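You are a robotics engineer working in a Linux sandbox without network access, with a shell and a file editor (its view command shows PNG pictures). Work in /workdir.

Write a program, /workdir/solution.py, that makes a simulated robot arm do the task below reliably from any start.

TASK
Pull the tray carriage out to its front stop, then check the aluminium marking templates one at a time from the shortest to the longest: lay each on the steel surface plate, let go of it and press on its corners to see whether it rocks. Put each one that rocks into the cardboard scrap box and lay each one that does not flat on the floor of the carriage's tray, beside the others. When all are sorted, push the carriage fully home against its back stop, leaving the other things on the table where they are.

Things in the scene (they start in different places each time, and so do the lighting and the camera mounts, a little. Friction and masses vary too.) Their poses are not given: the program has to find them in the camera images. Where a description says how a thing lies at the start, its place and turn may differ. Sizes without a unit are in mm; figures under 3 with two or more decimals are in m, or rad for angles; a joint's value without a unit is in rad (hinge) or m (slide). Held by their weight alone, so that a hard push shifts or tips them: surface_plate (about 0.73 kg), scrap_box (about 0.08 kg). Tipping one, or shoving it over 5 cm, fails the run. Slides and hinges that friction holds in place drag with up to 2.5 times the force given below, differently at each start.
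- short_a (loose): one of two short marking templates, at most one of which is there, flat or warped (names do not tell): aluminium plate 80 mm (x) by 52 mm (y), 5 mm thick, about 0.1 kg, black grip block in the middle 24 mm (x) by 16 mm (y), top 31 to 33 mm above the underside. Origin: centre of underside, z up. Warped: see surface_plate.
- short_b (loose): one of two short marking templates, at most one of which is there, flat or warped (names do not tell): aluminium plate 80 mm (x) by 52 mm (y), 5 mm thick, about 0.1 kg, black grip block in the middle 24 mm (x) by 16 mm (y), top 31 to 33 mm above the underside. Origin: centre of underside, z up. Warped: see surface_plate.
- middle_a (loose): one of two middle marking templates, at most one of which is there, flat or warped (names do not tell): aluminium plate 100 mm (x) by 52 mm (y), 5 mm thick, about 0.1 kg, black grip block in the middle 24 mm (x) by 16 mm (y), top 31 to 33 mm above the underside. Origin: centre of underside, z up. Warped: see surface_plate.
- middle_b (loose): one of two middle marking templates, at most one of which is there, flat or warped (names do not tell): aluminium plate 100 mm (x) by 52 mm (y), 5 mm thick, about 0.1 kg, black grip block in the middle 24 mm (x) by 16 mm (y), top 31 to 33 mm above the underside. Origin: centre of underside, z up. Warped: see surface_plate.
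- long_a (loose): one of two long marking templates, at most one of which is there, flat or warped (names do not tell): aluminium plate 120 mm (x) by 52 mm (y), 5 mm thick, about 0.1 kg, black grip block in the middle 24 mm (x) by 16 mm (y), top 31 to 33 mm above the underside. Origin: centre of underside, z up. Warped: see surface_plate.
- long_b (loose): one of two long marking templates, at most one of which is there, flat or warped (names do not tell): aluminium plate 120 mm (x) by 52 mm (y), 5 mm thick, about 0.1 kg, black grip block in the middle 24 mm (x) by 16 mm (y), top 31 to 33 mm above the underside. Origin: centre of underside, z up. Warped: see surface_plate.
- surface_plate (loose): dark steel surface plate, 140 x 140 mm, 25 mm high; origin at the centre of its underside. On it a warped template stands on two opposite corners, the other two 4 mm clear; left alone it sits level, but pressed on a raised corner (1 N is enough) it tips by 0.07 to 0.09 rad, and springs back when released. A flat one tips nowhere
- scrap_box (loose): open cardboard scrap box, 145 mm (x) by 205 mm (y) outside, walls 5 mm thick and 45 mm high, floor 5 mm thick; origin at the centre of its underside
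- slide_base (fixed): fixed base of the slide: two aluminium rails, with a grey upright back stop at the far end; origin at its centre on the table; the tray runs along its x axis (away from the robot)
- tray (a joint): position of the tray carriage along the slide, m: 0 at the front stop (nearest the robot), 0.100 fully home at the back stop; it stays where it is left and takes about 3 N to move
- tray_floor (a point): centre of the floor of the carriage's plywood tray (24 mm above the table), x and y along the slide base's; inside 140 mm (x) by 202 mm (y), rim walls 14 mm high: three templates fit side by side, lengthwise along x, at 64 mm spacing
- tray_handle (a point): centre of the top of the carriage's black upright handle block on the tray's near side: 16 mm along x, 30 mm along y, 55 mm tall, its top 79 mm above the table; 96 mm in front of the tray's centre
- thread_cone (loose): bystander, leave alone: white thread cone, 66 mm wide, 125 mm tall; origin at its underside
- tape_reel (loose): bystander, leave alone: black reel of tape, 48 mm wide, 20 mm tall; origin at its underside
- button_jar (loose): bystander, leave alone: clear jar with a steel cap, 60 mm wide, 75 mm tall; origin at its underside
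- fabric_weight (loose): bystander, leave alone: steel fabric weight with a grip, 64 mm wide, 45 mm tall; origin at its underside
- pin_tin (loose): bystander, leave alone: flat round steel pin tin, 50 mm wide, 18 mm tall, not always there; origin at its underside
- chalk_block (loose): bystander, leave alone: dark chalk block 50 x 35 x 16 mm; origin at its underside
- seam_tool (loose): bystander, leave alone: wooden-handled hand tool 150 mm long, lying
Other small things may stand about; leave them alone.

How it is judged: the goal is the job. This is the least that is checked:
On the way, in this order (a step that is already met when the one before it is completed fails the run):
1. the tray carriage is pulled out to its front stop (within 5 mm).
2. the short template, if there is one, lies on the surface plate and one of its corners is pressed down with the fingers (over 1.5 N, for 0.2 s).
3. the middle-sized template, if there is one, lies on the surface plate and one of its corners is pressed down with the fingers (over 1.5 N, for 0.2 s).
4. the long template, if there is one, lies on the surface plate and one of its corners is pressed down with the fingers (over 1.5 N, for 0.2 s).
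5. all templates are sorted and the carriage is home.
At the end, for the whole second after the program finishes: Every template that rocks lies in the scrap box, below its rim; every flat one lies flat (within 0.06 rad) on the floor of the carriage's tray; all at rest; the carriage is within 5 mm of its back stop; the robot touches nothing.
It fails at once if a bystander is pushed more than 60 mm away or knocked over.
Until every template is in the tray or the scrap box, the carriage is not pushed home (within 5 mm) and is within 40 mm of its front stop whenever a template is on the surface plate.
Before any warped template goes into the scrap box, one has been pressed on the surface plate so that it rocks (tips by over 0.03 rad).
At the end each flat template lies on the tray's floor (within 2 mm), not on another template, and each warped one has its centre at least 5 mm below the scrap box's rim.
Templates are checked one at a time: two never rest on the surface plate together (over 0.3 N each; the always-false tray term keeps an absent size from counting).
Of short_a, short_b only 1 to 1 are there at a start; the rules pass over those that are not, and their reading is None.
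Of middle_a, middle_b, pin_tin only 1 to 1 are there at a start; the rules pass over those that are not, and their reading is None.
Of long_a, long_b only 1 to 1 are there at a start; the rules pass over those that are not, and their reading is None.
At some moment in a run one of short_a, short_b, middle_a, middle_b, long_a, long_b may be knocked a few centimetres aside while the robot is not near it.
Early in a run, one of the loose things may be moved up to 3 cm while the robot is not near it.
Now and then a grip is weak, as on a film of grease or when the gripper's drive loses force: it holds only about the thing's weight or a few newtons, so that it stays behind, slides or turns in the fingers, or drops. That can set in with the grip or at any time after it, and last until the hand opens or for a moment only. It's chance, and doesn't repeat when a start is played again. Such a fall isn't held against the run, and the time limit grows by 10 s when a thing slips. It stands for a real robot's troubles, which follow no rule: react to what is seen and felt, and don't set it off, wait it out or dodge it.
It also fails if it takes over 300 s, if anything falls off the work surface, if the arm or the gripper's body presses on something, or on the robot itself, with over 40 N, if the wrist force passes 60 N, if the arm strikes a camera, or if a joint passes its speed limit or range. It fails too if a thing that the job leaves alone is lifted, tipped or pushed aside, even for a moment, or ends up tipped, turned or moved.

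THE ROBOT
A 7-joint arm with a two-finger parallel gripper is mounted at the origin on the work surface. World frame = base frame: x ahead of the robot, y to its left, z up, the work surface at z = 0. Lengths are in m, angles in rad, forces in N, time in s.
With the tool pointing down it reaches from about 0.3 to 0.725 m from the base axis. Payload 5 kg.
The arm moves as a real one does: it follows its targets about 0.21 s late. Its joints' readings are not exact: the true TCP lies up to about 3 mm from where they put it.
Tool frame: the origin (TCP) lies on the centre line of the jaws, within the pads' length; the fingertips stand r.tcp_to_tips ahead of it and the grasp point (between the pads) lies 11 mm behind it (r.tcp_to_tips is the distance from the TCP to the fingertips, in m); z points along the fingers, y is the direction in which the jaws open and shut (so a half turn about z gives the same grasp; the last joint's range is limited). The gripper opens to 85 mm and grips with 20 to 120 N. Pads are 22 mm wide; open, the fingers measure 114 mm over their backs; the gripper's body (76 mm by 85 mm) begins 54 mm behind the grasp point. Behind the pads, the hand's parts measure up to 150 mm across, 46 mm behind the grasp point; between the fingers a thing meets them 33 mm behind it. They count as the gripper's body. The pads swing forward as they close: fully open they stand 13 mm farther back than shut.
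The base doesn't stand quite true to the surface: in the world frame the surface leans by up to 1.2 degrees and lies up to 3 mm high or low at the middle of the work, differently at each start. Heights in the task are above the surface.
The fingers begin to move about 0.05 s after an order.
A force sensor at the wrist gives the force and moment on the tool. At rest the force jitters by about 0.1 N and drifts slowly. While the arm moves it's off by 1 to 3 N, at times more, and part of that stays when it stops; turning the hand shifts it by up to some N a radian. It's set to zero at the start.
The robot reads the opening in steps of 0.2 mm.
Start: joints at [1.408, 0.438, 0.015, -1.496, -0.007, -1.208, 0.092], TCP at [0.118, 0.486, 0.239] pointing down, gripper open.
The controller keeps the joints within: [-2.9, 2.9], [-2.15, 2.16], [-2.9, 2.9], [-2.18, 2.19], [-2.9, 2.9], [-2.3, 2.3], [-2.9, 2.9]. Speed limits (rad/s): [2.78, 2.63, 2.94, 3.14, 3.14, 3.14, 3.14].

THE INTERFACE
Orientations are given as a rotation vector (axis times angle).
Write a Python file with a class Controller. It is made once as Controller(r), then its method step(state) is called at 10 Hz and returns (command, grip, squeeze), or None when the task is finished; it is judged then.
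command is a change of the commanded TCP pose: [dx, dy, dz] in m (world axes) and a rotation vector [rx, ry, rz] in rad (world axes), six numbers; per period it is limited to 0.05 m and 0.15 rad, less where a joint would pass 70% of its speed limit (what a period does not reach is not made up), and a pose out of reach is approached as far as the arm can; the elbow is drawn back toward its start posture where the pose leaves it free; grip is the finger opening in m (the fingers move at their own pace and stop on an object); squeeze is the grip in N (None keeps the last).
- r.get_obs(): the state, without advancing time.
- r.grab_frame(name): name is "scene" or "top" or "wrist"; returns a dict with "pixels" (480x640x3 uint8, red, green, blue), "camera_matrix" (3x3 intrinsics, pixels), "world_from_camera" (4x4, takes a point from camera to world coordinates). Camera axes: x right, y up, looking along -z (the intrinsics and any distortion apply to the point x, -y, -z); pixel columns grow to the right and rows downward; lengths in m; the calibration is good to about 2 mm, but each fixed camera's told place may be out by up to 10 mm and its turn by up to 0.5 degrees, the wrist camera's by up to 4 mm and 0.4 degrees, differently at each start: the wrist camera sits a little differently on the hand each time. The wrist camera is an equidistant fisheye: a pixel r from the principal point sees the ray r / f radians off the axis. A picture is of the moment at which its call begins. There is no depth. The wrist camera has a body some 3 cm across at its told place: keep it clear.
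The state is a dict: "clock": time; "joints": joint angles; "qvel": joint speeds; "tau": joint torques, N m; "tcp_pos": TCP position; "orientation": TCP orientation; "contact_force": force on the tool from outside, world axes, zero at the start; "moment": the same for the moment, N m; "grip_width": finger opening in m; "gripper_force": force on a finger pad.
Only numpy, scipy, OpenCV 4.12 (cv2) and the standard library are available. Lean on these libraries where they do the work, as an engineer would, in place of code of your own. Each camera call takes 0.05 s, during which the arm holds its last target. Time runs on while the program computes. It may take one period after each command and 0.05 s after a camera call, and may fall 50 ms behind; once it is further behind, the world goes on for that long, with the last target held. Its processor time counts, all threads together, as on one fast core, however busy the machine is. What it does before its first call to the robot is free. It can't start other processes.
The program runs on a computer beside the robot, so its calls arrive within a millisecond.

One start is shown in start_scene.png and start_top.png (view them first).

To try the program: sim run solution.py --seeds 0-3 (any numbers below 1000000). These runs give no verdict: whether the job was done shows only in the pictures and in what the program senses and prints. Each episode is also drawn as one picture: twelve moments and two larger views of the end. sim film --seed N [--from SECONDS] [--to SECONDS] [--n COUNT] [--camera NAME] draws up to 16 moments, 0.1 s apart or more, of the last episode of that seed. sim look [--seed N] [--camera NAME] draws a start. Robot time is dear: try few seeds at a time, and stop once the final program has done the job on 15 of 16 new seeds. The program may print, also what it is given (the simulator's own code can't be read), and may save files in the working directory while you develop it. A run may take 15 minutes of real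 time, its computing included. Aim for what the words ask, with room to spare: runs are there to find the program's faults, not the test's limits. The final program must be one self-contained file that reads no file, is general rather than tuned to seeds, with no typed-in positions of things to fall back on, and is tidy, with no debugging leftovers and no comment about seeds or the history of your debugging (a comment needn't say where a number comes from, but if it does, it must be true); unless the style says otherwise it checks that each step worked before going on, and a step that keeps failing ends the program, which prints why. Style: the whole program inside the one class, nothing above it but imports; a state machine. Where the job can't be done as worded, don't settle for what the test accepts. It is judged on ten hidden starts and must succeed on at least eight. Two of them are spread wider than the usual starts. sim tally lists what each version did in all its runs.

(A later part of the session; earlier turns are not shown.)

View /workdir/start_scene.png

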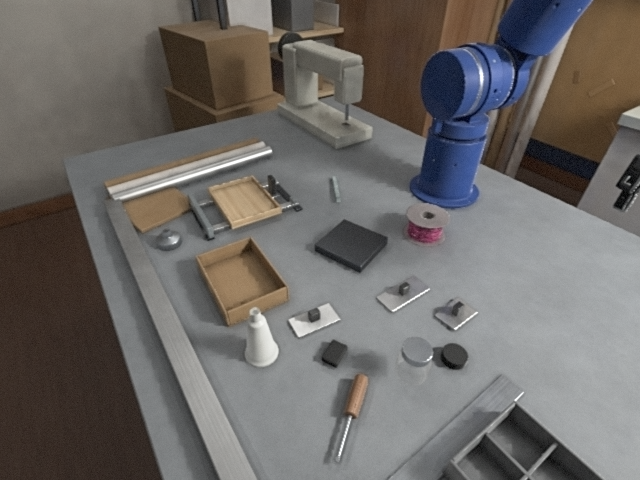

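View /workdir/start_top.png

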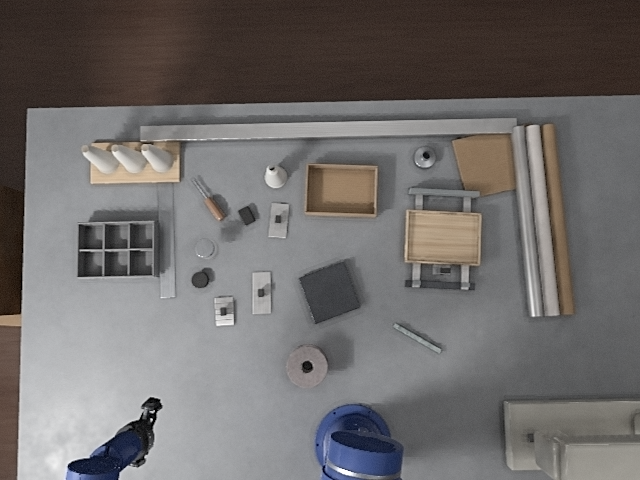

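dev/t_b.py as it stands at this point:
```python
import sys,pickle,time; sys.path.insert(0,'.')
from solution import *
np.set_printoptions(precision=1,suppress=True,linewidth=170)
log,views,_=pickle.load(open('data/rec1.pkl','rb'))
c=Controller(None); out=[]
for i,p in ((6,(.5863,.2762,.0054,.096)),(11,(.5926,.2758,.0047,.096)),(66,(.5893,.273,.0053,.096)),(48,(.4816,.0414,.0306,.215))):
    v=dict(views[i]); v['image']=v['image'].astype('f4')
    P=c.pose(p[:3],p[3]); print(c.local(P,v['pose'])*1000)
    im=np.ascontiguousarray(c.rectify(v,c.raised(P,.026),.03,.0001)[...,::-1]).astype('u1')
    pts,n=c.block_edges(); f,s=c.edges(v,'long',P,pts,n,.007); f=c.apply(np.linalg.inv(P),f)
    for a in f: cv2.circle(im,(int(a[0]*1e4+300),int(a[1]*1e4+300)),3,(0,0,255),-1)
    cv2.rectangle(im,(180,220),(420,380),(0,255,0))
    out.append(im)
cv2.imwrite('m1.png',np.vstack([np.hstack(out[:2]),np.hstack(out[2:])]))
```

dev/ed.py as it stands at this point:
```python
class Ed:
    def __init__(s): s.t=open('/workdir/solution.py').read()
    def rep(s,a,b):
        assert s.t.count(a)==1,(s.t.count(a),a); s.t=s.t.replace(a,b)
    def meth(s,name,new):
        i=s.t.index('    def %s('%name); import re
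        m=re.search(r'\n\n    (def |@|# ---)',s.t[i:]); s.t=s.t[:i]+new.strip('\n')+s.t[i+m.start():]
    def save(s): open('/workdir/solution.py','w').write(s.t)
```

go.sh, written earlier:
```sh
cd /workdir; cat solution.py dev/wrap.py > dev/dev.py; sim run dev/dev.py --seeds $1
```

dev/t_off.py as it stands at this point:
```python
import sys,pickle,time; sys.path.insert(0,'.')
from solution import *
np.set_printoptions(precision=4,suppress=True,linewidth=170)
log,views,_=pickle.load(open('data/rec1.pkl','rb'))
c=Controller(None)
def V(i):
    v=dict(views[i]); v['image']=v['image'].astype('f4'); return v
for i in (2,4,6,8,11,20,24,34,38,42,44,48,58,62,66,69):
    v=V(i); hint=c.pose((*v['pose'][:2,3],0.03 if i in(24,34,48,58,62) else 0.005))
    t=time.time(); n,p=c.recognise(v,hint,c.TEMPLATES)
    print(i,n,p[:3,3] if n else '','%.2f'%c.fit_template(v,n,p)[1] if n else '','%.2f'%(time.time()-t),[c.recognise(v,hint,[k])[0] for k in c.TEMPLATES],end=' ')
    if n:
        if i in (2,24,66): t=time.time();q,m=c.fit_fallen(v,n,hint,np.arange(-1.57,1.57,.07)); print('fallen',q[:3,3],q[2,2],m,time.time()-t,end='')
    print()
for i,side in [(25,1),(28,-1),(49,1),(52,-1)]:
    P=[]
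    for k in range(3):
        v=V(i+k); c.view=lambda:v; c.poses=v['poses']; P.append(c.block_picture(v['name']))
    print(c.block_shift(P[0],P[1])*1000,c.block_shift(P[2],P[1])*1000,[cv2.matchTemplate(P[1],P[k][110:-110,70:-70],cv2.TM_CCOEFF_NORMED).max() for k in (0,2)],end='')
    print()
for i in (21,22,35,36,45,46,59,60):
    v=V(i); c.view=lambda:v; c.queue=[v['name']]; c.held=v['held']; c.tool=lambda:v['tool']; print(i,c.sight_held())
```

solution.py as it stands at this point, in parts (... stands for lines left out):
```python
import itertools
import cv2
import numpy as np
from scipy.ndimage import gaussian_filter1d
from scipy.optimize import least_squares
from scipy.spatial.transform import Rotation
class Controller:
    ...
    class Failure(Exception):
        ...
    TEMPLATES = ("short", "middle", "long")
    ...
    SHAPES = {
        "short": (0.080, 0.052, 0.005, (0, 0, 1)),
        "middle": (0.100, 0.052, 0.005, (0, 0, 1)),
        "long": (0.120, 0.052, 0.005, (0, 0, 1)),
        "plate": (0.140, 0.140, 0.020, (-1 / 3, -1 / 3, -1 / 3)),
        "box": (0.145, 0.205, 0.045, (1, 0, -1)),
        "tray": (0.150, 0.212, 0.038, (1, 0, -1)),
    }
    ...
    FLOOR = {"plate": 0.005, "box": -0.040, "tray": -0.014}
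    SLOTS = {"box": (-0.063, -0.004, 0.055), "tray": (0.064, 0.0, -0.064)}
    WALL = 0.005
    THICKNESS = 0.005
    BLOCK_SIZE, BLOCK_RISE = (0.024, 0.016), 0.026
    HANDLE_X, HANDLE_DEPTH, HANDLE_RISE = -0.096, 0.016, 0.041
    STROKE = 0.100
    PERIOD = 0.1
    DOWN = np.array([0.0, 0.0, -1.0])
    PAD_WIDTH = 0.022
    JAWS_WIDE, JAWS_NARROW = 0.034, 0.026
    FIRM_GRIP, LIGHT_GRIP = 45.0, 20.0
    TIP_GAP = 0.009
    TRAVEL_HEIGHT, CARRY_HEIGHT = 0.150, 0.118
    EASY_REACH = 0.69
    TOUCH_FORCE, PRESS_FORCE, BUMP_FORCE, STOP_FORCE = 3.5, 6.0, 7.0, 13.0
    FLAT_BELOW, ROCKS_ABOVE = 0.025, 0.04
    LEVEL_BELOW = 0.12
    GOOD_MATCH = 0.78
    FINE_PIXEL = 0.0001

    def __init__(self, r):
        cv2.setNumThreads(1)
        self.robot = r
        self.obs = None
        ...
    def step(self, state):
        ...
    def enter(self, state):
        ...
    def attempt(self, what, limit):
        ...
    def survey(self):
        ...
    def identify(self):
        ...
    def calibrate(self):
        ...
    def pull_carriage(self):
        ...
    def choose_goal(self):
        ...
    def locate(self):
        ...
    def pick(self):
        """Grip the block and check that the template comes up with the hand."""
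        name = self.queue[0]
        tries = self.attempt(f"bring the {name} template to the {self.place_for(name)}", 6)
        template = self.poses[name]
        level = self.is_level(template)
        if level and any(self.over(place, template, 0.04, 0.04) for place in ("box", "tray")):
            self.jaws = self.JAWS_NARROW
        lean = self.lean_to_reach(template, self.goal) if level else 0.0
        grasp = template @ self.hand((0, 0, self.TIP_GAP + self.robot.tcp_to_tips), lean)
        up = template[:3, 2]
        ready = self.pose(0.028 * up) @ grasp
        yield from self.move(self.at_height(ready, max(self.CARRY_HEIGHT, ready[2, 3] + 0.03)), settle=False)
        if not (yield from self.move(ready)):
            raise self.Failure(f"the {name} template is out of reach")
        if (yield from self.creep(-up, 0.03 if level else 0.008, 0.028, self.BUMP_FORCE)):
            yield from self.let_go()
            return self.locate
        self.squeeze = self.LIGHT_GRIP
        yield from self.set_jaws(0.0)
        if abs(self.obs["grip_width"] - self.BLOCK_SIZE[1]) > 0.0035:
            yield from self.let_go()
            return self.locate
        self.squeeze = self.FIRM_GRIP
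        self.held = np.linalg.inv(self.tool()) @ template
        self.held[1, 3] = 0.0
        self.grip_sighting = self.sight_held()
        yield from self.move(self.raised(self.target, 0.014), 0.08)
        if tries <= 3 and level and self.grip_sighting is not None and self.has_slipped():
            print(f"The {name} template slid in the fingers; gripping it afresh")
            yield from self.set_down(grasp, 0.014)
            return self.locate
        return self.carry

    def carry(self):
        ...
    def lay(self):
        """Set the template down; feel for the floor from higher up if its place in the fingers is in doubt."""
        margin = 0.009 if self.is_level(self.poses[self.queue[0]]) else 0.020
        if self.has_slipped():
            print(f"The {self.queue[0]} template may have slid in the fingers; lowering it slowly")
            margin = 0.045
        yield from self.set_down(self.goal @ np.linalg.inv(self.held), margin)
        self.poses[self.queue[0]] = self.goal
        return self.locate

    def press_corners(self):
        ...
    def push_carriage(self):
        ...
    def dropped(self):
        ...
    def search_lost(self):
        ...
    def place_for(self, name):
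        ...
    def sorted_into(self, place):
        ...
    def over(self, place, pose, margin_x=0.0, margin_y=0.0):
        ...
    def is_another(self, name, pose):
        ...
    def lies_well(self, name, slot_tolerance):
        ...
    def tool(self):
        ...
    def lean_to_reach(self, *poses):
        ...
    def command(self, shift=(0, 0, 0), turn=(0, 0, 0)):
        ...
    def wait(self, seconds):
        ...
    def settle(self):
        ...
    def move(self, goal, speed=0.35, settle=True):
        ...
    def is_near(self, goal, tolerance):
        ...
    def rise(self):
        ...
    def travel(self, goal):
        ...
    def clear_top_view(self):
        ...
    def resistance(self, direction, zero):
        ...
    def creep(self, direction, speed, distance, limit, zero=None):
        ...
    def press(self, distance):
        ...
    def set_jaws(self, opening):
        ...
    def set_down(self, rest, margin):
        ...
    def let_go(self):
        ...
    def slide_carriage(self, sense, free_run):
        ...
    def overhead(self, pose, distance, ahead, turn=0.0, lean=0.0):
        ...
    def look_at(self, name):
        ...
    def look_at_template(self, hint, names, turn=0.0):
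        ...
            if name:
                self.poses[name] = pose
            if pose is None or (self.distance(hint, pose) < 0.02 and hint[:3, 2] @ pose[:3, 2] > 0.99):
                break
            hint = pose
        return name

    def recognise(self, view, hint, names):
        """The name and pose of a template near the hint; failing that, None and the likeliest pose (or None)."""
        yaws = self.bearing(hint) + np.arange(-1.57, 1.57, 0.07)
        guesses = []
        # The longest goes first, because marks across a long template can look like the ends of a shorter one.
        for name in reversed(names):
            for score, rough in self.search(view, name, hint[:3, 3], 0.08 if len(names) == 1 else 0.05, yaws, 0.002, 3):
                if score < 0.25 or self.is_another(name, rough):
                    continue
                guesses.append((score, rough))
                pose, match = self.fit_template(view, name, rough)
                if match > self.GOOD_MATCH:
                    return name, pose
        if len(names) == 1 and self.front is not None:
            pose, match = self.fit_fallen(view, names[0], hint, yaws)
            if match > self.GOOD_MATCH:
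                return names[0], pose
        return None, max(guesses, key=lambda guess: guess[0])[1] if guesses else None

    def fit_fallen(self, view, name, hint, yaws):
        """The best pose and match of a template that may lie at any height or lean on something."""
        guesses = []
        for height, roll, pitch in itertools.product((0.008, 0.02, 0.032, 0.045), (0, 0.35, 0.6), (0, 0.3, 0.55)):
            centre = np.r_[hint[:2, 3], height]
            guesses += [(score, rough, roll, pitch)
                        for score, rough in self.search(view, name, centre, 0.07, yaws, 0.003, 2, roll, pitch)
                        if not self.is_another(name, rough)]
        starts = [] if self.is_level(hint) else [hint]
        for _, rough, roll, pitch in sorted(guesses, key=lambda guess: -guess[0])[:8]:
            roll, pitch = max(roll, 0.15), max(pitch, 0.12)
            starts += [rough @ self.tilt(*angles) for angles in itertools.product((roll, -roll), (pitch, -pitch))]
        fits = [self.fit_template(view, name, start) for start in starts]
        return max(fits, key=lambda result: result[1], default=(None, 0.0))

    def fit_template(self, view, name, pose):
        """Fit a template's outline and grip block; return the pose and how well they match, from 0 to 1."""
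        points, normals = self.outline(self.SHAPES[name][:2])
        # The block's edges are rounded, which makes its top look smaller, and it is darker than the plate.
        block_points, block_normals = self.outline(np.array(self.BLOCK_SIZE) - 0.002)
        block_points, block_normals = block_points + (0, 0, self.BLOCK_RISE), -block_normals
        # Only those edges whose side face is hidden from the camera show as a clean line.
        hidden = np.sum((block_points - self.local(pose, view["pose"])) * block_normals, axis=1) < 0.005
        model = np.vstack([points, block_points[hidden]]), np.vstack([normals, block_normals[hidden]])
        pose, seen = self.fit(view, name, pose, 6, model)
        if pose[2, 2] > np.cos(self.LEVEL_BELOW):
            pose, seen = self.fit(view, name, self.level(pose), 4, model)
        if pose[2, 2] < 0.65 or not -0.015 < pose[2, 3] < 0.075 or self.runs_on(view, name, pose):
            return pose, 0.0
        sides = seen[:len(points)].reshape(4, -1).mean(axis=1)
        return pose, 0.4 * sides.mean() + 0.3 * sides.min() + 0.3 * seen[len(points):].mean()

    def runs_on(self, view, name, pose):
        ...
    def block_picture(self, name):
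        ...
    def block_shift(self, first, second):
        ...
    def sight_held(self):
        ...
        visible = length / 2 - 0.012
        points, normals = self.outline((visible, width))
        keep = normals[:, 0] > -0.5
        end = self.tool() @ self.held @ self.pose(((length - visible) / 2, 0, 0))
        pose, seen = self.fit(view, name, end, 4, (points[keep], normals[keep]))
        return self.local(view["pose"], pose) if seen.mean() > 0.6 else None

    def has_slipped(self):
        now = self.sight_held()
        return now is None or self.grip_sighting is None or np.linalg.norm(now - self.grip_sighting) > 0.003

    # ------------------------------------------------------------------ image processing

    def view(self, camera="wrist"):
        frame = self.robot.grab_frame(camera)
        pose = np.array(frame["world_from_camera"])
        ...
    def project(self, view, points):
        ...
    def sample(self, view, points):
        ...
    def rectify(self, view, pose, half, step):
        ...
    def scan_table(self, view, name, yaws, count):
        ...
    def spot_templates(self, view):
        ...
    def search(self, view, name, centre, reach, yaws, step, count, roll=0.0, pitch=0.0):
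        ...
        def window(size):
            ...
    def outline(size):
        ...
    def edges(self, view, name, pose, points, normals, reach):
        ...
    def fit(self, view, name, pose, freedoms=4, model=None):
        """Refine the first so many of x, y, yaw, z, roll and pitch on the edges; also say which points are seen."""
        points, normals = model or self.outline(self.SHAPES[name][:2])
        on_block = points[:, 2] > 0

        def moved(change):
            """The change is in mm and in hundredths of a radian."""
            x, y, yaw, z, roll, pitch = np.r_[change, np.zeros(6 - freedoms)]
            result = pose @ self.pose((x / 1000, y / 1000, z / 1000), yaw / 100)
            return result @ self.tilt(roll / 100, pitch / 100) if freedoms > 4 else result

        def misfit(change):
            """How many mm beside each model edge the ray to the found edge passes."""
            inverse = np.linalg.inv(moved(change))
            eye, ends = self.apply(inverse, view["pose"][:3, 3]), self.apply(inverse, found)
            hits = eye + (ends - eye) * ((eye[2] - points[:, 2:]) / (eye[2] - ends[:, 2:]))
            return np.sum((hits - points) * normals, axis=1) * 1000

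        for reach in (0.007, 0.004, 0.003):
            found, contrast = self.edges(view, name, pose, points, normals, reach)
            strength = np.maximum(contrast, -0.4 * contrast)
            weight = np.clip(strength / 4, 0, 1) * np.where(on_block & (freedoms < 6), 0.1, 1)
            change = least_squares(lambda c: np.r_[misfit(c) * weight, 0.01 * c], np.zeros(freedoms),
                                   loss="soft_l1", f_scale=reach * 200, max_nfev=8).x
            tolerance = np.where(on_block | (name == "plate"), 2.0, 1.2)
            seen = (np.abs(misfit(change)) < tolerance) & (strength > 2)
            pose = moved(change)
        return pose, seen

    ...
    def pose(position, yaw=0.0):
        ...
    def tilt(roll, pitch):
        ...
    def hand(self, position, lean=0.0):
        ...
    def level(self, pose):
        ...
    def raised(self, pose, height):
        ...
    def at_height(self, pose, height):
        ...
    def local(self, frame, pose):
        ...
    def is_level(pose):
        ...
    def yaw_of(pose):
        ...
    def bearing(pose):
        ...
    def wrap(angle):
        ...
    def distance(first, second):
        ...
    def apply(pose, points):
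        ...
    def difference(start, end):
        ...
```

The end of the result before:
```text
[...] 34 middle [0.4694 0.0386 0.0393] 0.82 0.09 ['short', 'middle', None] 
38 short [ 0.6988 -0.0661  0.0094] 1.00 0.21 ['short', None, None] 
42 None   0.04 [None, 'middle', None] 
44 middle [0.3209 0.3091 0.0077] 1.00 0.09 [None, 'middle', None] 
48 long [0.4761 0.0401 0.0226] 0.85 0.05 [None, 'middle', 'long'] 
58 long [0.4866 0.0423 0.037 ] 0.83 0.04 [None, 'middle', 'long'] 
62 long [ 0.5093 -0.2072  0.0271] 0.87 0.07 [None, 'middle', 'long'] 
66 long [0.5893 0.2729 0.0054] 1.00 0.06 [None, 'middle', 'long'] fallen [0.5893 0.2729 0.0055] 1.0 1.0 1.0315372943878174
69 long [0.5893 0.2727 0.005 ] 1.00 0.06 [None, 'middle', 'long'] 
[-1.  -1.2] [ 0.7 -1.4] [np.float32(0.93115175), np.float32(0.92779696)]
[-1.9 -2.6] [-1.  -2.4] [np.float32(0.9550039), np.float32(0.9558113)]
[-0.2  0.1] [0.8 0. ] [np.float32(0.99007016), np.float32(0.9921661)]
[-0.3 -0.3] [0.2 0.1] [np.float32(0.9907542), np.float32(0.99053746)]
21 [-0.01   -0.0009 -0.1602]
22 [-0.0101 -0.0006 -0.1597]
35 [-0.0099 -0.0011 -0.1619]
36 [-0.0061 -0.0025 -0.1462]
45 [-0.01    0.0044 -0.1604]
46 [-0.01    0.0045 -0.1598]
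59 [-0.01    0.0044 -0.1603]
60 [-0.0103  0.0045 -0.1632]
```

```bash
cd /workdir; cat > dev/t_b.py <<'E'
import sys,pickle,time; sys.path.insert(0,'.')
from solution import *
np.set_printoptions(precision=3,suppress=True,linewidth=170)
log,views,_=pickle.load(open('data/rec1.pkl','rb'))
class C(Controller):
    def fit(s,view,name,pose,f=4,model=None):
        r=super().fit(view,name,pose,f,model); s.last=(r,model); return r
c=C(None); out=[]
def draw(v):
    (P,seen),m=c.last; im=v['image'][...,::-1].astype('u1').copy(); im=cv2.resize(im,None,fx=2,fy=2)
    u,w=c.project(v,c.apply(P,m[0]))
    for a,b,g in zip(u,w,seen): cv2.circle(im,(int(2*a+.5),int(2*b+.5)),2,(0,255,0) if g else (0,0,255),-1)
    out.append(im[:680,400:880]); print(P[:3,2],P[:3,3])
for i,n in ((6,'middle'),(34,'middle'),(48,'long'),(62,'long')):
    v=dict(views[i]); v['image']=v['image'].astype('f4')
    hint=c.pose((*v['pose'][:2,3],0.03 if i in(24,34,48,58,62) else 0.005))
    c.recognise(v,hint,[n]); draw(v)
for i in (35,36,59,60):
    v=dict(views[i]); v['image']=v['image'].astype('f4'); c.view=lambda:v; c.queue=[v['name']]; c.held=v['held']; c.tool=lambda:v['tool']; c.sight_held(); draw(v)
cv2.imwrite('m1.png',np.vstack([np.hstack(out[:4]),np.hstack(out[4:])]))
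E
python3 dev/t_b.py
```

View /workdir/m1.png

```text
[-0.26  -0.026  0.965] [0.573 0.275 0.01 ]
[0. 0. 1.] [0.469 0.039 0.039]
[0.177 0.033 0.984] [0.476 0.04  0.023]
[0. 0. 1.] [ 0.509 -0.207  0.027]
[ 0. -0.  1.] [0.505 0.046 0.043]
[ 0. -0.  1.] [ 0.727 -0.071  0.114]
[ 0. -0.  1.] [0.51  0.048 0.04 ]
[ 0.002 -0.001  1.   ] [ 0.538 -0.207  0.094]
```

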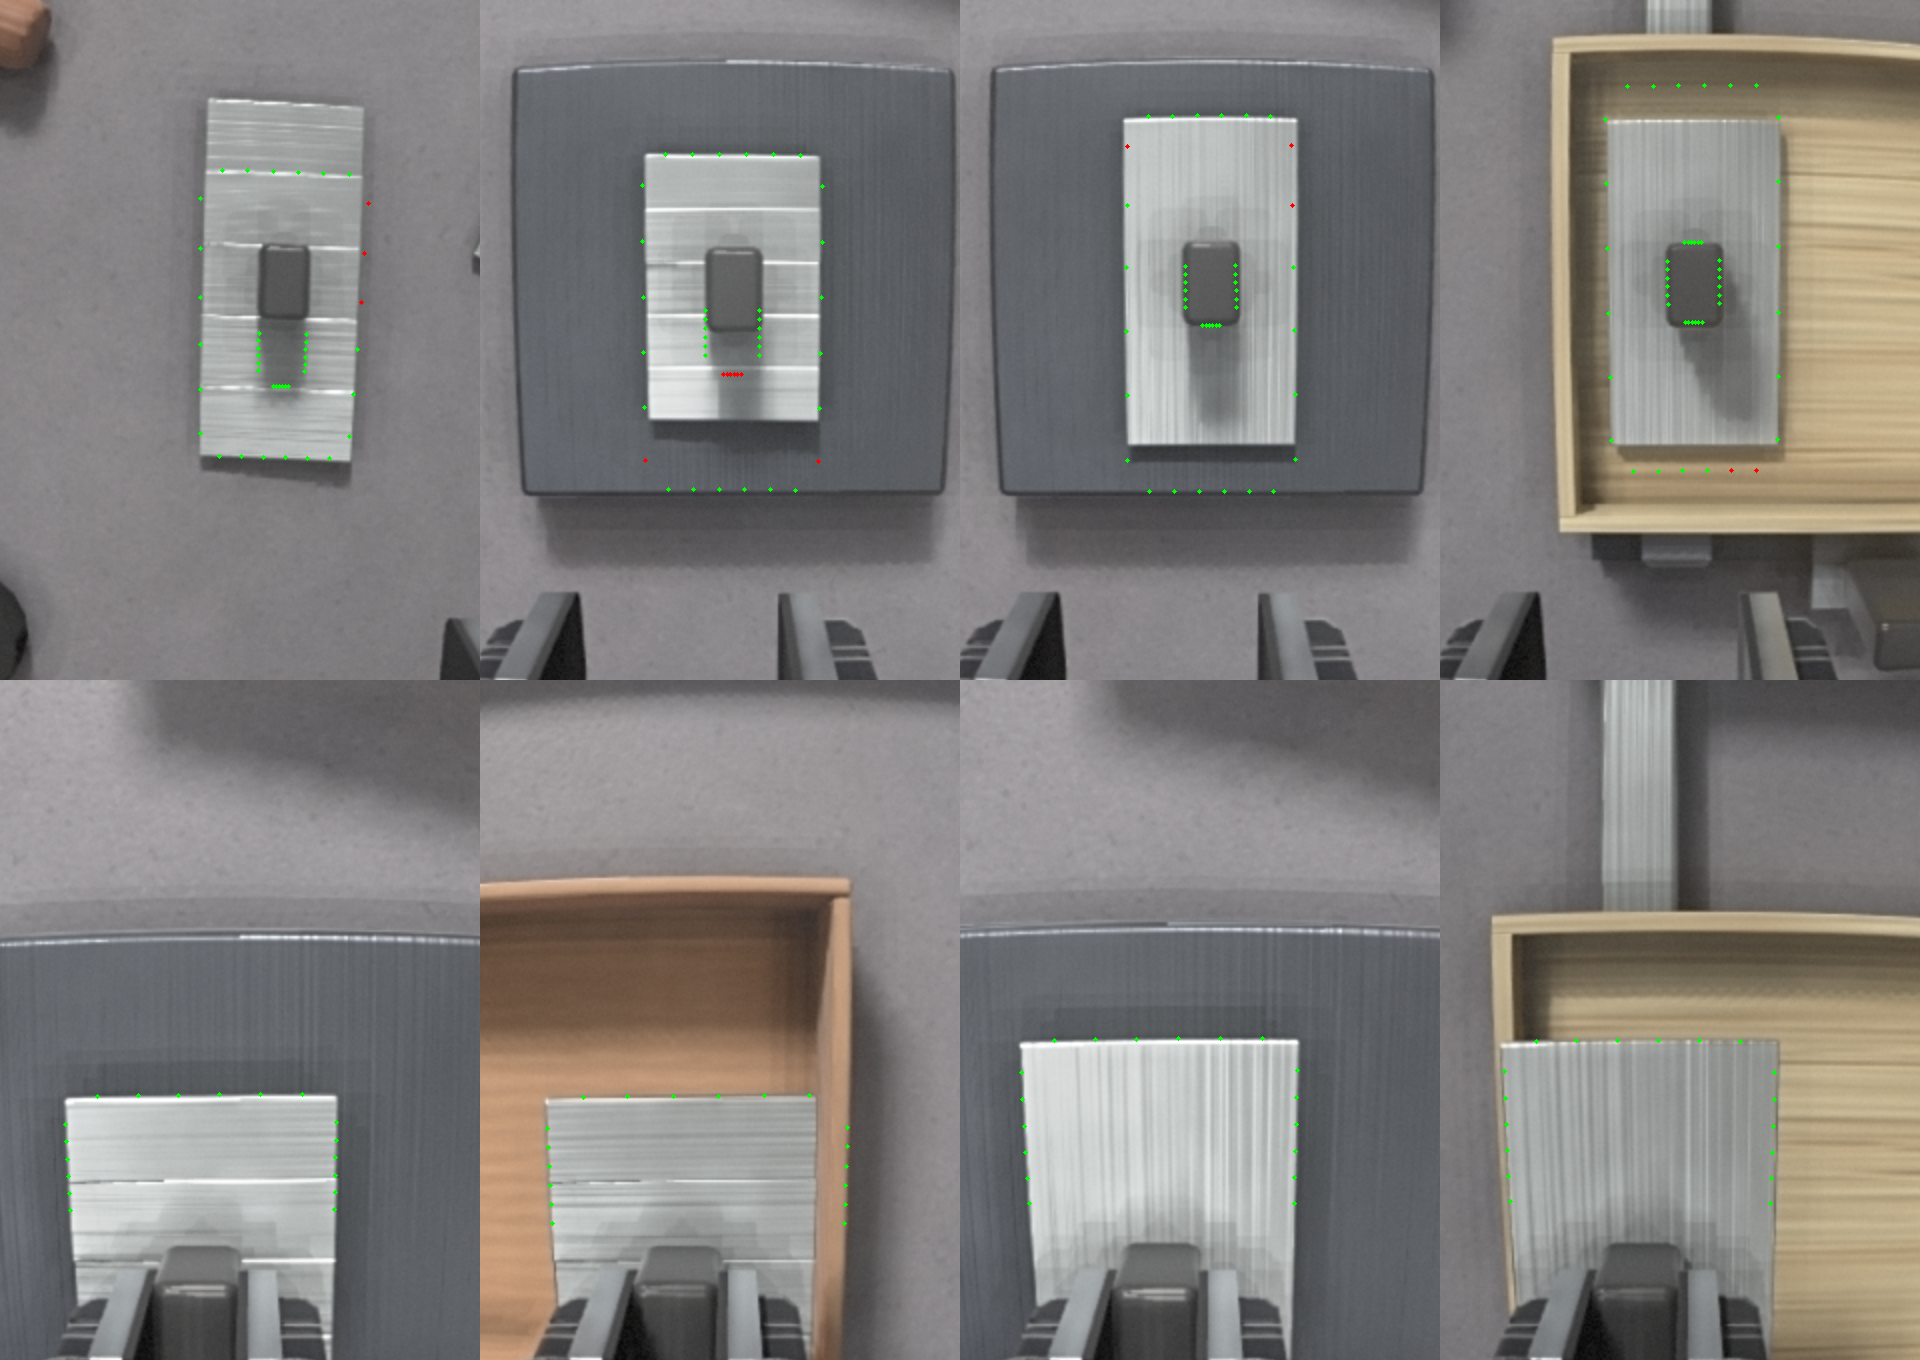

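```bash
cd /workdir; python3 - <<'E'
import sys; sys.path.insert(0,'dev')
from ed import Ed
e=Ed()
e.meth('recognise','''
    def recognise(self, view, hint, names):
        """The name and pose of a template near the hint; failing that, None and the likeliest pose (or None)."""
        yaws = self.bearing(hint) + np.arange(-1.57, 1.57, 0.07)
        reach = 0.08 if len(names) == 1 else 0.05
        guesses = [(score, name, rough) for name in names
                   for score, rough in self.search(view, name, hint[:3, 3], reach, yaws, 0.002, 3)
                   if score > 0.25 and not self.is_another(name, rough)]
        fits = [(name, *self.fit_template(view, name, rough)) for _, name, rough in guesses]
        fits = [fit for fit in fits if fit[2] > self.GOOD_MATCH and self.is_level(fit[1])]
        if not fits and self.front is not None:
            fits = [fit for fit in self.fit_fallen(view, names[0], hint, yaws) if fit[2] > self.GOOD_MATCH]
        if fits:
            return max(fits, key=lambda fit: fit[2])[:2]
        return None, max(guesses, key=lambda guess: guess[0])[2] if guesses else None
''')
e.rep('''"""The best pose and match of a template that may lie at any height or lean on something."""''','''"""Fits (name, pose, match) of a template that may lie at any height or lean on something."""''')
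e.rep('''        fits = [self.fit_template(view, name, start) for start in starts]
        return max(fits, key=lambda result: result[1], default=(None, 0.0))
''','''        return [(name, *self.fit_template(view, name, start)) for start in starts]
''')
e.rep('''        return pose, 0.4 * sides.mean() + 0.3 * sides.min() + 0.3 * seen[len(points):].mean()
''','''        block = seen[len(points):].reshape(-1, 6).mean(axis=1)
        return pose, 0.4 * sides.mean() + 0.25 * sides.min() + 0.2 * block.mean() + 0.15 * block.min()
''')
e.rep('''            seen = (np.abs(misfit(change)) < tolerance) & (strength > 2)
''','''            seen = (np.abs(misfit(change)) < tolerance) * np.clip(strength / max(3, 0.35 * np.median(strength)), 0, 1)
''')
e.rep("also say which points are seen.","also rate how well each point is seen.")
e.rep('''Refine the first so many of x, y, yaw, z, roll and pitch on the edges; also rate how well each point is seen.''','''Refine x, y, yaw, z (and roll, pitch if 6 freedoms) on the edges; also rate how well each point is seen.''')
e.meth('sight_held','''
    def sight_held(self, expected, reach):
        """Where the far end of the gripped template and the foot of its block are seen along its x axis."""
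        pose = self.tool() @ self.held
        points = np.array([(x, y, 0) for x in expected for y in (-0.002, 0, 0.002)])
        normals = np.repeat([(1.0, 0, 0), (-1.0, 0, 0)], 3, axis=0)
        found, _ = self.edges(self.view(), self.queue[0], pose, points, normals, reach)
        return np.median(self.apply(np.linalg.inv(pose), found)[:, 0].reshape(2, 3), axis=1)
''')
e.meth('has_slipped','''
    def has_slipped(self):
        return np.abs(self.sight_held(self.grip_sighting, 0.003) - self.grip_sighting).max() > 0.0009
''')
e.rep("self.grip_sighting = self.sight_held()","self.grip_sighting = self.sight_held((self.SHAPES[name][0] / 2, self.BLOCK_SIZE[0] / 2), 0.005)")
e.rep("level and self.grip_sighting is not None and","level and")
e.save()
s=open('dev/t_off.py').read()
s=s.replace("print(i,c.sight_held())","print(i,c.sight_held((c.SHAPES[v['name']][0]/2,.012),.004)*1000)")
s=s.replace("        if i in (2,24,66):","        if 0:").replace("[c.recognise(v,hint,[k])[0] for k in c.TEMPLATES]","[round(max(c.fit_template(v,k,r)[1] for _,r in c.search(v,k,hint[:3,3],.06,np.arange(-1.57,1.57,.07),.002,3)),2) for k in c.TEMPLATES],'fallen',[round(max(f[2] for f in c.fit_fallen(v,k,hint,np.arange(-1.57,1.57,.07))),2) for k in c.TEMPLATES]")
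s=s.replace("np.set_printoptions(","np.set_printoptions(legacy='1.25',")
open('dev/t_off.py','w').write(s)
E
python3 dev/t_off.py
```

```text
2 middle [0.3548 0.2547 0.0071] 1.00 0.13 [0.65, 1.0, 0.61] fallen [0.68, 1.0, 0.63] 
4 short [0.6358 0.1749 0.0041] 1.00 0.12 [1.0, 0.45, 0.48] fallen [1.0, 0.65, 0.6] 
6 long [0.5863 0.2761 0.0052] 1.00 0.12 [0.41, 0.56, 1.0] fallen [0.65, 0.94, 1.0] 
8 long [0.5864 0.2762 0.0053] 0.97 0.13 [0.31, 0.83, 0.97] fallen [0.68, 0.83, 1.0] 
11 long [0.5926 0.2758 0.0048] 1.00 0.12 [0.27, 0.79, 1.0] fallen [0.7, 0.82, 1.0] 
20 short [0.6369 0.1707 0.0043] 1.00 0.12 [1.0, 0.44, 0.52] fallen [1.0, 0.64, 0.58] 
24 short [0.4826 0.0413 0.0334] 0.99 0.18 [0.99, 0.7, 0.58] fallen [0.96, 0.69, 0.82] 
34 short [0.48   0.0408 0.0335] 0.93 0.12 [0.93, 0.71, 0.68] fallen [1.0, 0.74, 0.74] 
38 short [ 0.6988 -0.0661  0.0094] 1.00 0.22 [1.0, 0.37, 0.6] fallen [1.0, 0.87, 0.73] 
42 None   0.04 [0.52, 0.6, 0.59] fallen [0.62, 1.0, 0.66] 
44 middle [0.3209 0.3091 0.0077] 1.00 0.12 [0.35, 1.0, 0.58] fallen [0.69, 1.0, 0.56] 
48 middle [0.4816 0.0414 0.0308] 1.00 0.13 [0.64, 1.0, 0.87] fallen [0.61, 1.0, 0.81] 
58 middle [0.4803 0.041  0.0312] 0.98 0.13 [0.4, 0.98, 0.83] fallen [0.66, 1.0, 0.79] 
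62 middle [ 0.5085 -0.2072  0.0294] 1.00 0.19 [0.25, 1.0, 0.85] fallen [0.7, 1.0, 0.73] 
66 long [0.5893 0.2729 0.0054] 0.96 0.13 [0.37, 0.83, 0.96] fallen [0.75, 0.94, 1.0] 
69 long [0.5893 0.2727 0.005 ] 0.93 0.12 [0.36, 0.83, 0.93] fallen [0.67, 0.83, 1.0] 
[-1.  -1.2] [ 0.7 -1.4] [0.93115175, 0.92779696]
[-1.9 -2.6] [-1.  -2.4] [0.9550039, 0.9558113]
[-0.2  0.1] [0.8 0. ] [0.99007016, 0.9921661]
[-0.3 -0.3] [0.2 0.1] [0.9907542, 0.99053746]
21 [41.2 11.6]
22 [41.4 11.6]
35 [40.2 10.8]
36 [40.  10.8]
45 [50.4 11. ]
46 [50.6 11. ]
59 [50.4 10.8]
60 [50.  10.8]
```

```bash
cd /workdir; python3 - <<'E'
import sys; sys.path.insert(0,'dev')
from ed import Ed
e=Ed()
e.meth('runs_on','''
    def length_doubt(self, view, name, pose):
        """0 if a fitted template's long sides reach both its ends and stop there, up to 1 if they do not."""
        length, width = self.SHAPES[name][:2]
        inside, beyond = length / 2 - 0.005, length / 2 + 0.009
        along = (-inside, inside, -beyond, beyond, *np.linspace(-0.35, 0.35, 5) * length)
        points = np.array([(x, side * width / 2, 0) for side in (1, -1) for x in along])
        contrast = self.edges(view, name, pose, points, np.sign(points) * (0, 1, 0), 0.003)[1].reshape(2, -1)
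        usual = np.median(contrast[:, 4:], axis=1, keepdims=True)
        share = contrast * usual / (usual ** 2 + 1)
        stops_short = 1 - share[:, :2].max(axis=0).min() / 0.4
        runs_on = share[:, 2:4].min(axis=0).max() / 0.25 - 1
        return np.clip(max(stops_short, runs_on), 0, 1)
''')
e.rep(" or self.runs_on(view, name, pose):",":")
e.rep('''        return pose, 0.4 * sides.mean() + 0.25 * sides.min() + 0.2 * block.mean() + 0.15 * block.min()
''','''        match = 0.4 * sides.mean() + 0.25 * sides.min() + 0.2 * block.mean() + 0.15 * block.min()
        return pose, match - 0.2 * self.length_doubt(view, name, pose)
''')
e.rep("GOOD_MATCH = 0.78","GOOD_MATCH = 0.75")
e.save()
E
python3 dev/t_off.py | head -16
cat > dev/wrap.py <<'E'

import pickle as _pk, time as _tm, os as _os
_Base = Controller
class Controller(_Base):
    def __init__(s, r):
        s._log=[]; s._n=0; s._dir=None; s._peak={}; s._ev=[]
        np.set_printoptions(precision=4,suppress=True,linewidth=170)
        super().__init__(r)
        s._dir='/workdir/data/r%.3f'%(_tm.time()%100000); _os.makedirs(s._dir); print(s._dir)
        s._f=open(s._dir+'/log.pkl','wb'); s._e=open(s._dir+'/ev.txt','w')
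    def _p(s,*a):
        if s._dir: s._e.write('%6.1f '%(s.obs['clock'] if s.obs else 0)+' '.join(str(x) for x in a)+'\n'); s._e.flush()
    def enter(s,st):
        s._p('==',st.__name__ if st else None); super().enter(st)
    def view(s,camera='wrist'):
        import sys
        v=super().view(camera); v['id']=s._n; who=sys._getframe(1).f_code.co_name
        if who not in('overhead','calibrate'):
            _pk.dump(dict(v,image=v['image'].astype('u1'),t=s.obs['clock'],state=s.state.__name__,who=who,tool=s.tool(),poses=dict(s.poses),held=s.held,name=s.queue[0] if s.queue else None),open(s._dir+'/v%03d.pkl'%s._n,'wb')); s._n+=1
        return v
    def recognise(s,view,hint,names):
        s._m=[]; r=super().recognise(view,hint,names)
        s._p('  rec v%d'%view['id'],names,'->',r[0],*(() if r[1] is None else (r[1][:3,3],'%.3f'%s.yaw_of(r[1]),'tilt %.2f'%np.arccos(min(1,r[1][2,2])))),sorted(s._m,reverse=True)[:4],len(s._m)); return r
    def fit_template(s,view,name,pose):
        r=super().fit_template(view,name,pose); s._m.append('%.2f%s'%(r[1],name[0])); return r
    def fit(s,view,name,pose,*a,**k):
        r=super().fit(view,name,pose,*a,**k)
        if name not in s.TEMPLATES: s._p('  fit v%d'%view['id'],name,r[0][:3,3],'%.3f'%s.yaw_of(r[0]),r[1].reshape(4,-1).mean(1).round(2))
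        return r
    def sight_held(s,*a):
        r=super().sight_held(*a); s._p('  held v%d'%(s._n-1),r*1000); return r
    def block_shift(s,*a):
        r=super().block_shift(*a); s._p('  shift',None if r is None else r*1000); return r
    def creep(s,d,speed,dist,limit,zero=None):
        p0=s.target[:3,3].copy(); r=yield from super().creep(d,speed,dist,limit,zero)
        if r or speed<0.0095: s._p('  creep',r,'v',speed,'went %.1f of %.1f'%((s.obs['tcp_pos']-p0)@d*1000,dist*1000),s.obs['tcp_pos'])
        return r
    def hook(s,st,out): return out
    def step(s,st):
        try: out=s.hook(st,super().step(st))
        except Exception:
            import traceback; print(traceback.format_exc()); out=None
        n=s.state.__name__ if s.state else None
        s._peak[n]=max(s._peak.get(n,0),round(float(np.linalg.norm(st['contact_force']))))
        _pk.dump((st,s.target.copy(),n),s._f); s._f.flush()
        if out is None: print('t=%.1f'%st['clock'],'mount',s.mount_shift,{k:v for k,v in s.tries.items() if v>1},{k:v for k,v in s._peak.items() if v>8})
        return out
E
cat > dev/lib.py <<'E'
import pickle,sys,glob,numpy as np,cv2
sys.path.insert(0,'/workdir')
def rd(k): return sorted(glob.glob('/workdir/data/r%s*/'%k))[-1]
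def log(k):
    f=open(rd(k)+'log.pkl','rb'); o=[]
    try:
        while 1: o.append(pickle.load(f))
    except Exception: return o
def view(k,i):
    v=pickle.load(open(rd(k)+'v%03d.pkl'%i,'rb')); v['image']=v['image'].astype('f4'); return v
if __name__=='__main__':
    if sys.argv[1]=='tr':
        np.set_printoptions(precision=1,suppress=True,linewidth=170,floatmode='fixed',sign=' ')
        L=log(sys.argv[2])
        for a,b in zip(sys.argv[3::2],sys.argv[4::2]):
            print('--')
            for st,T,s in L:
                if float(a)<=st['clock']<=float(b): print('%.2f'%st['clock'],s,st['tcp_pos']*1000,(T[:3,3]-st['tcp_pos'])*1000,st['contact_force'],'%.1f'%(st['grip_width']*1000),'%.0f'%st['gripper_force'])
    else:
        im=[view(*(lambda a,b:(a,int(b)))(*x.split(':')))['image'][...,::-1].astype('u1') for x in sys.argv[2:]]
        while len(im)%3: im.append(im[0]*0)
        cv2.imwrite('/workdir/m1.png',np.vstack([np.hstack(im[i:i+3]) for i in range(0,len(im),3)]))
E
df -h /workdir | tail -1; time bash dev/go.sh 2,11,22
```

```text
2 middle [0.3548 0.2547 0.0071] 1.00 0.11 [0.45, 1.0, 0.42] fallen [0.65, 1.0, 0.58] 
4 short [0.6358 0.1749 0.0041] 1.00 0.10 [1.0, 0.26, 0.28] fallen [1.0, 0.54, 0.56] 
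6 long [0.5863 0.2761 0.0052] 1.00 0.11 [0.28, 0.59, 1.0] fallen [0.61, 0.74, 1.0] 
8 long [0.5864 0.2762 0.0053] 0.97 0.11 [0.11, 0.7, 0.97] fallen [0.65, 0.83, 1.0] 
11 long [0.5926 0.2758 0.0048] 1.00 0.11 [0.07, 0.78, 1.0] fallen [0.63, 0.79, 1.0] 
20 short [0.6369 0.1707 0.0043] 1.00 0.10 [1.0, 0.39, 0.34] fallen [1.0, 0.6, 0.58] 
24 short [0.4826 0.0413 0.0334] 0.99 0.16 [0.99, 0.5, 0.39] fallen [0.96, 0.69, 0.64] 
34 short [0.48   0.0408 0.0335] 0.93 0.11 [0.93, 0.52, 0.49] fallen [1.0, 0.65, 0.68] 
38 short [ 0.6988 -0.0661  0.0094] 1.00 0.20 [1.0, 0.25, 0.4] fallen [1.0, 0.68, 0.67] 
42 None   0.04 [0.5, 0.51, 0.4] fallen [0.6, 1.0, 0.66] 
44 middle [0.3209 0.3091 0.0077] 1.00 0.12 [0.4, 1.0, 0.39] fallen [0.69, 1.0, 0.56] 
48 middle [0.4816 0.0414 0.0308] 1.00 0.13 [0.44, 1.0, 0.68] fallen [0.6, 1.0, 0.64] 
58 middle [0.4803 0.041  0.0312] 0.98 0.13 [0.41, 0.98, 0.65] fallen [0.46, 1.0, 0.61] 
62 middle [ 0.5085 -0.2072  0.0294] 1.00 0.19 [0.37, 1.0, 0.79] fallen [0.7, 1.0, 0.68] 
66 long [0.5893 0.2729 0.0054] 0.96 0.12 [0.37, 0.63, 0.96] fallen [0.59, 0.74, 1.0] 
69 long [0.5893 0.2727 0.005 ] 0.93 0.13 [0.16, 0.63, 0.93] fallen [0.59, 0.74, 1.0] 
/dev/vda        252G  2.4G   79G   3% /
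seed 2: ran (168.85 s, 1.5 s of it while the program computed)
  peaks (forces smoothed over 0.04 s; joint_speed as a share of its limit): {'wrist_N': 29.49, 'joint_speed': 0.43}
  printed:
    /workdir/data/r20825.058
    Templates: short, long
    The short template tips by -0.034 and 0.067 rad: it rocks
    The short template may have slid in the fingers; lowering it slowly
    The short template lies in the box
    The long template may have slid in the fingers; lowering it slowly
    The long template tips by -0.032 and 0.064 rad: it rocks
    The long template lies in the box
    All templates are sorted and the carriage is home
    t=167.5 mount [-0.0012  0.0036  0.001 ] {} {'pull_carriage': 21, 'lay': 30, 'press_corners': 16, 'push_carriage': 23}
seed 11: ran (241.72 s, 2.23 s of it while the program computed)
  peaks (forces smoothed over 0.04 s; joint_speed as a share of its limit): {'wrist_N': 31.95, 'joint_speed': 0.38}
  printed:
    /workdir/data/r20825.146
    Templates: short, middle, long
    The short template tips by -0.004 and 0.000 rad: it is flat
    The short template lies in the tray
    The middle template tips by -0.024 and 0.067 rad: it rocks
    The middle template may have slid in the fingers; lowering it slowly
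    The middle template lies in the box
    The long template slid in the fingers; gripping it afresh
    The long template slid in the fingers; gripping it afresh
    The long template slid in the fingers; gripping it afresh
    The long template tips by 0.000 and -0.012 rad: it is flat
    The long template lies in the tray
    All templates are sorted and the carriage is home
    t=240.4 mount [-0.0019  0.0042  0.0011] {'bring the long template to the plate': 4} {'pull_carriage': 25, 'pick': 16, 'lay': 32, 'press_corners': 33, 'push_carriage': 30}
seed 22: ran (202.03 s, 1.28 s of it while the program computed)
  peaks (forces smoothed over 0.04 s; joint_speed as a share of its limit): {'wrist_N': 27.39, 'joint_speed': 0.39}
  printed:
    /workdir/data/r20825.141
    Templates: short, middle, long
    The short template slid in the fingers; gripping it afresh
    The short template tips by -0.036 and 0.063 rad: it rocks
    The short template lies in the box
    The middle template tips by -0.007 and -0.023 rad: it is flat
    The middle template lies in the tray
    The long template tips by -0.004 and -0.025 rad: it is flat
    The long template lies in the tray
    All templates are sorted and the carriage is home
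    t=200.7 mount [-0.0005  0.0017  0.0005] {'bring the short template to the plate': 2} {'pull_carriage': 20, 'pick': 27, 'lay': 27, 'press_corners': 28, 'push_carriage': 21}
seed 2 drawn, picture: /workdir/pics/film_8_2.png
seed 11 drawn, picture: /workdir/pics/film_8_11.png
seed 22 drawn, picture: /workdir/pics/film_8_22.png
3 run

real	3m52.121s
user	0m0.026s
sys	0m0.002s
```

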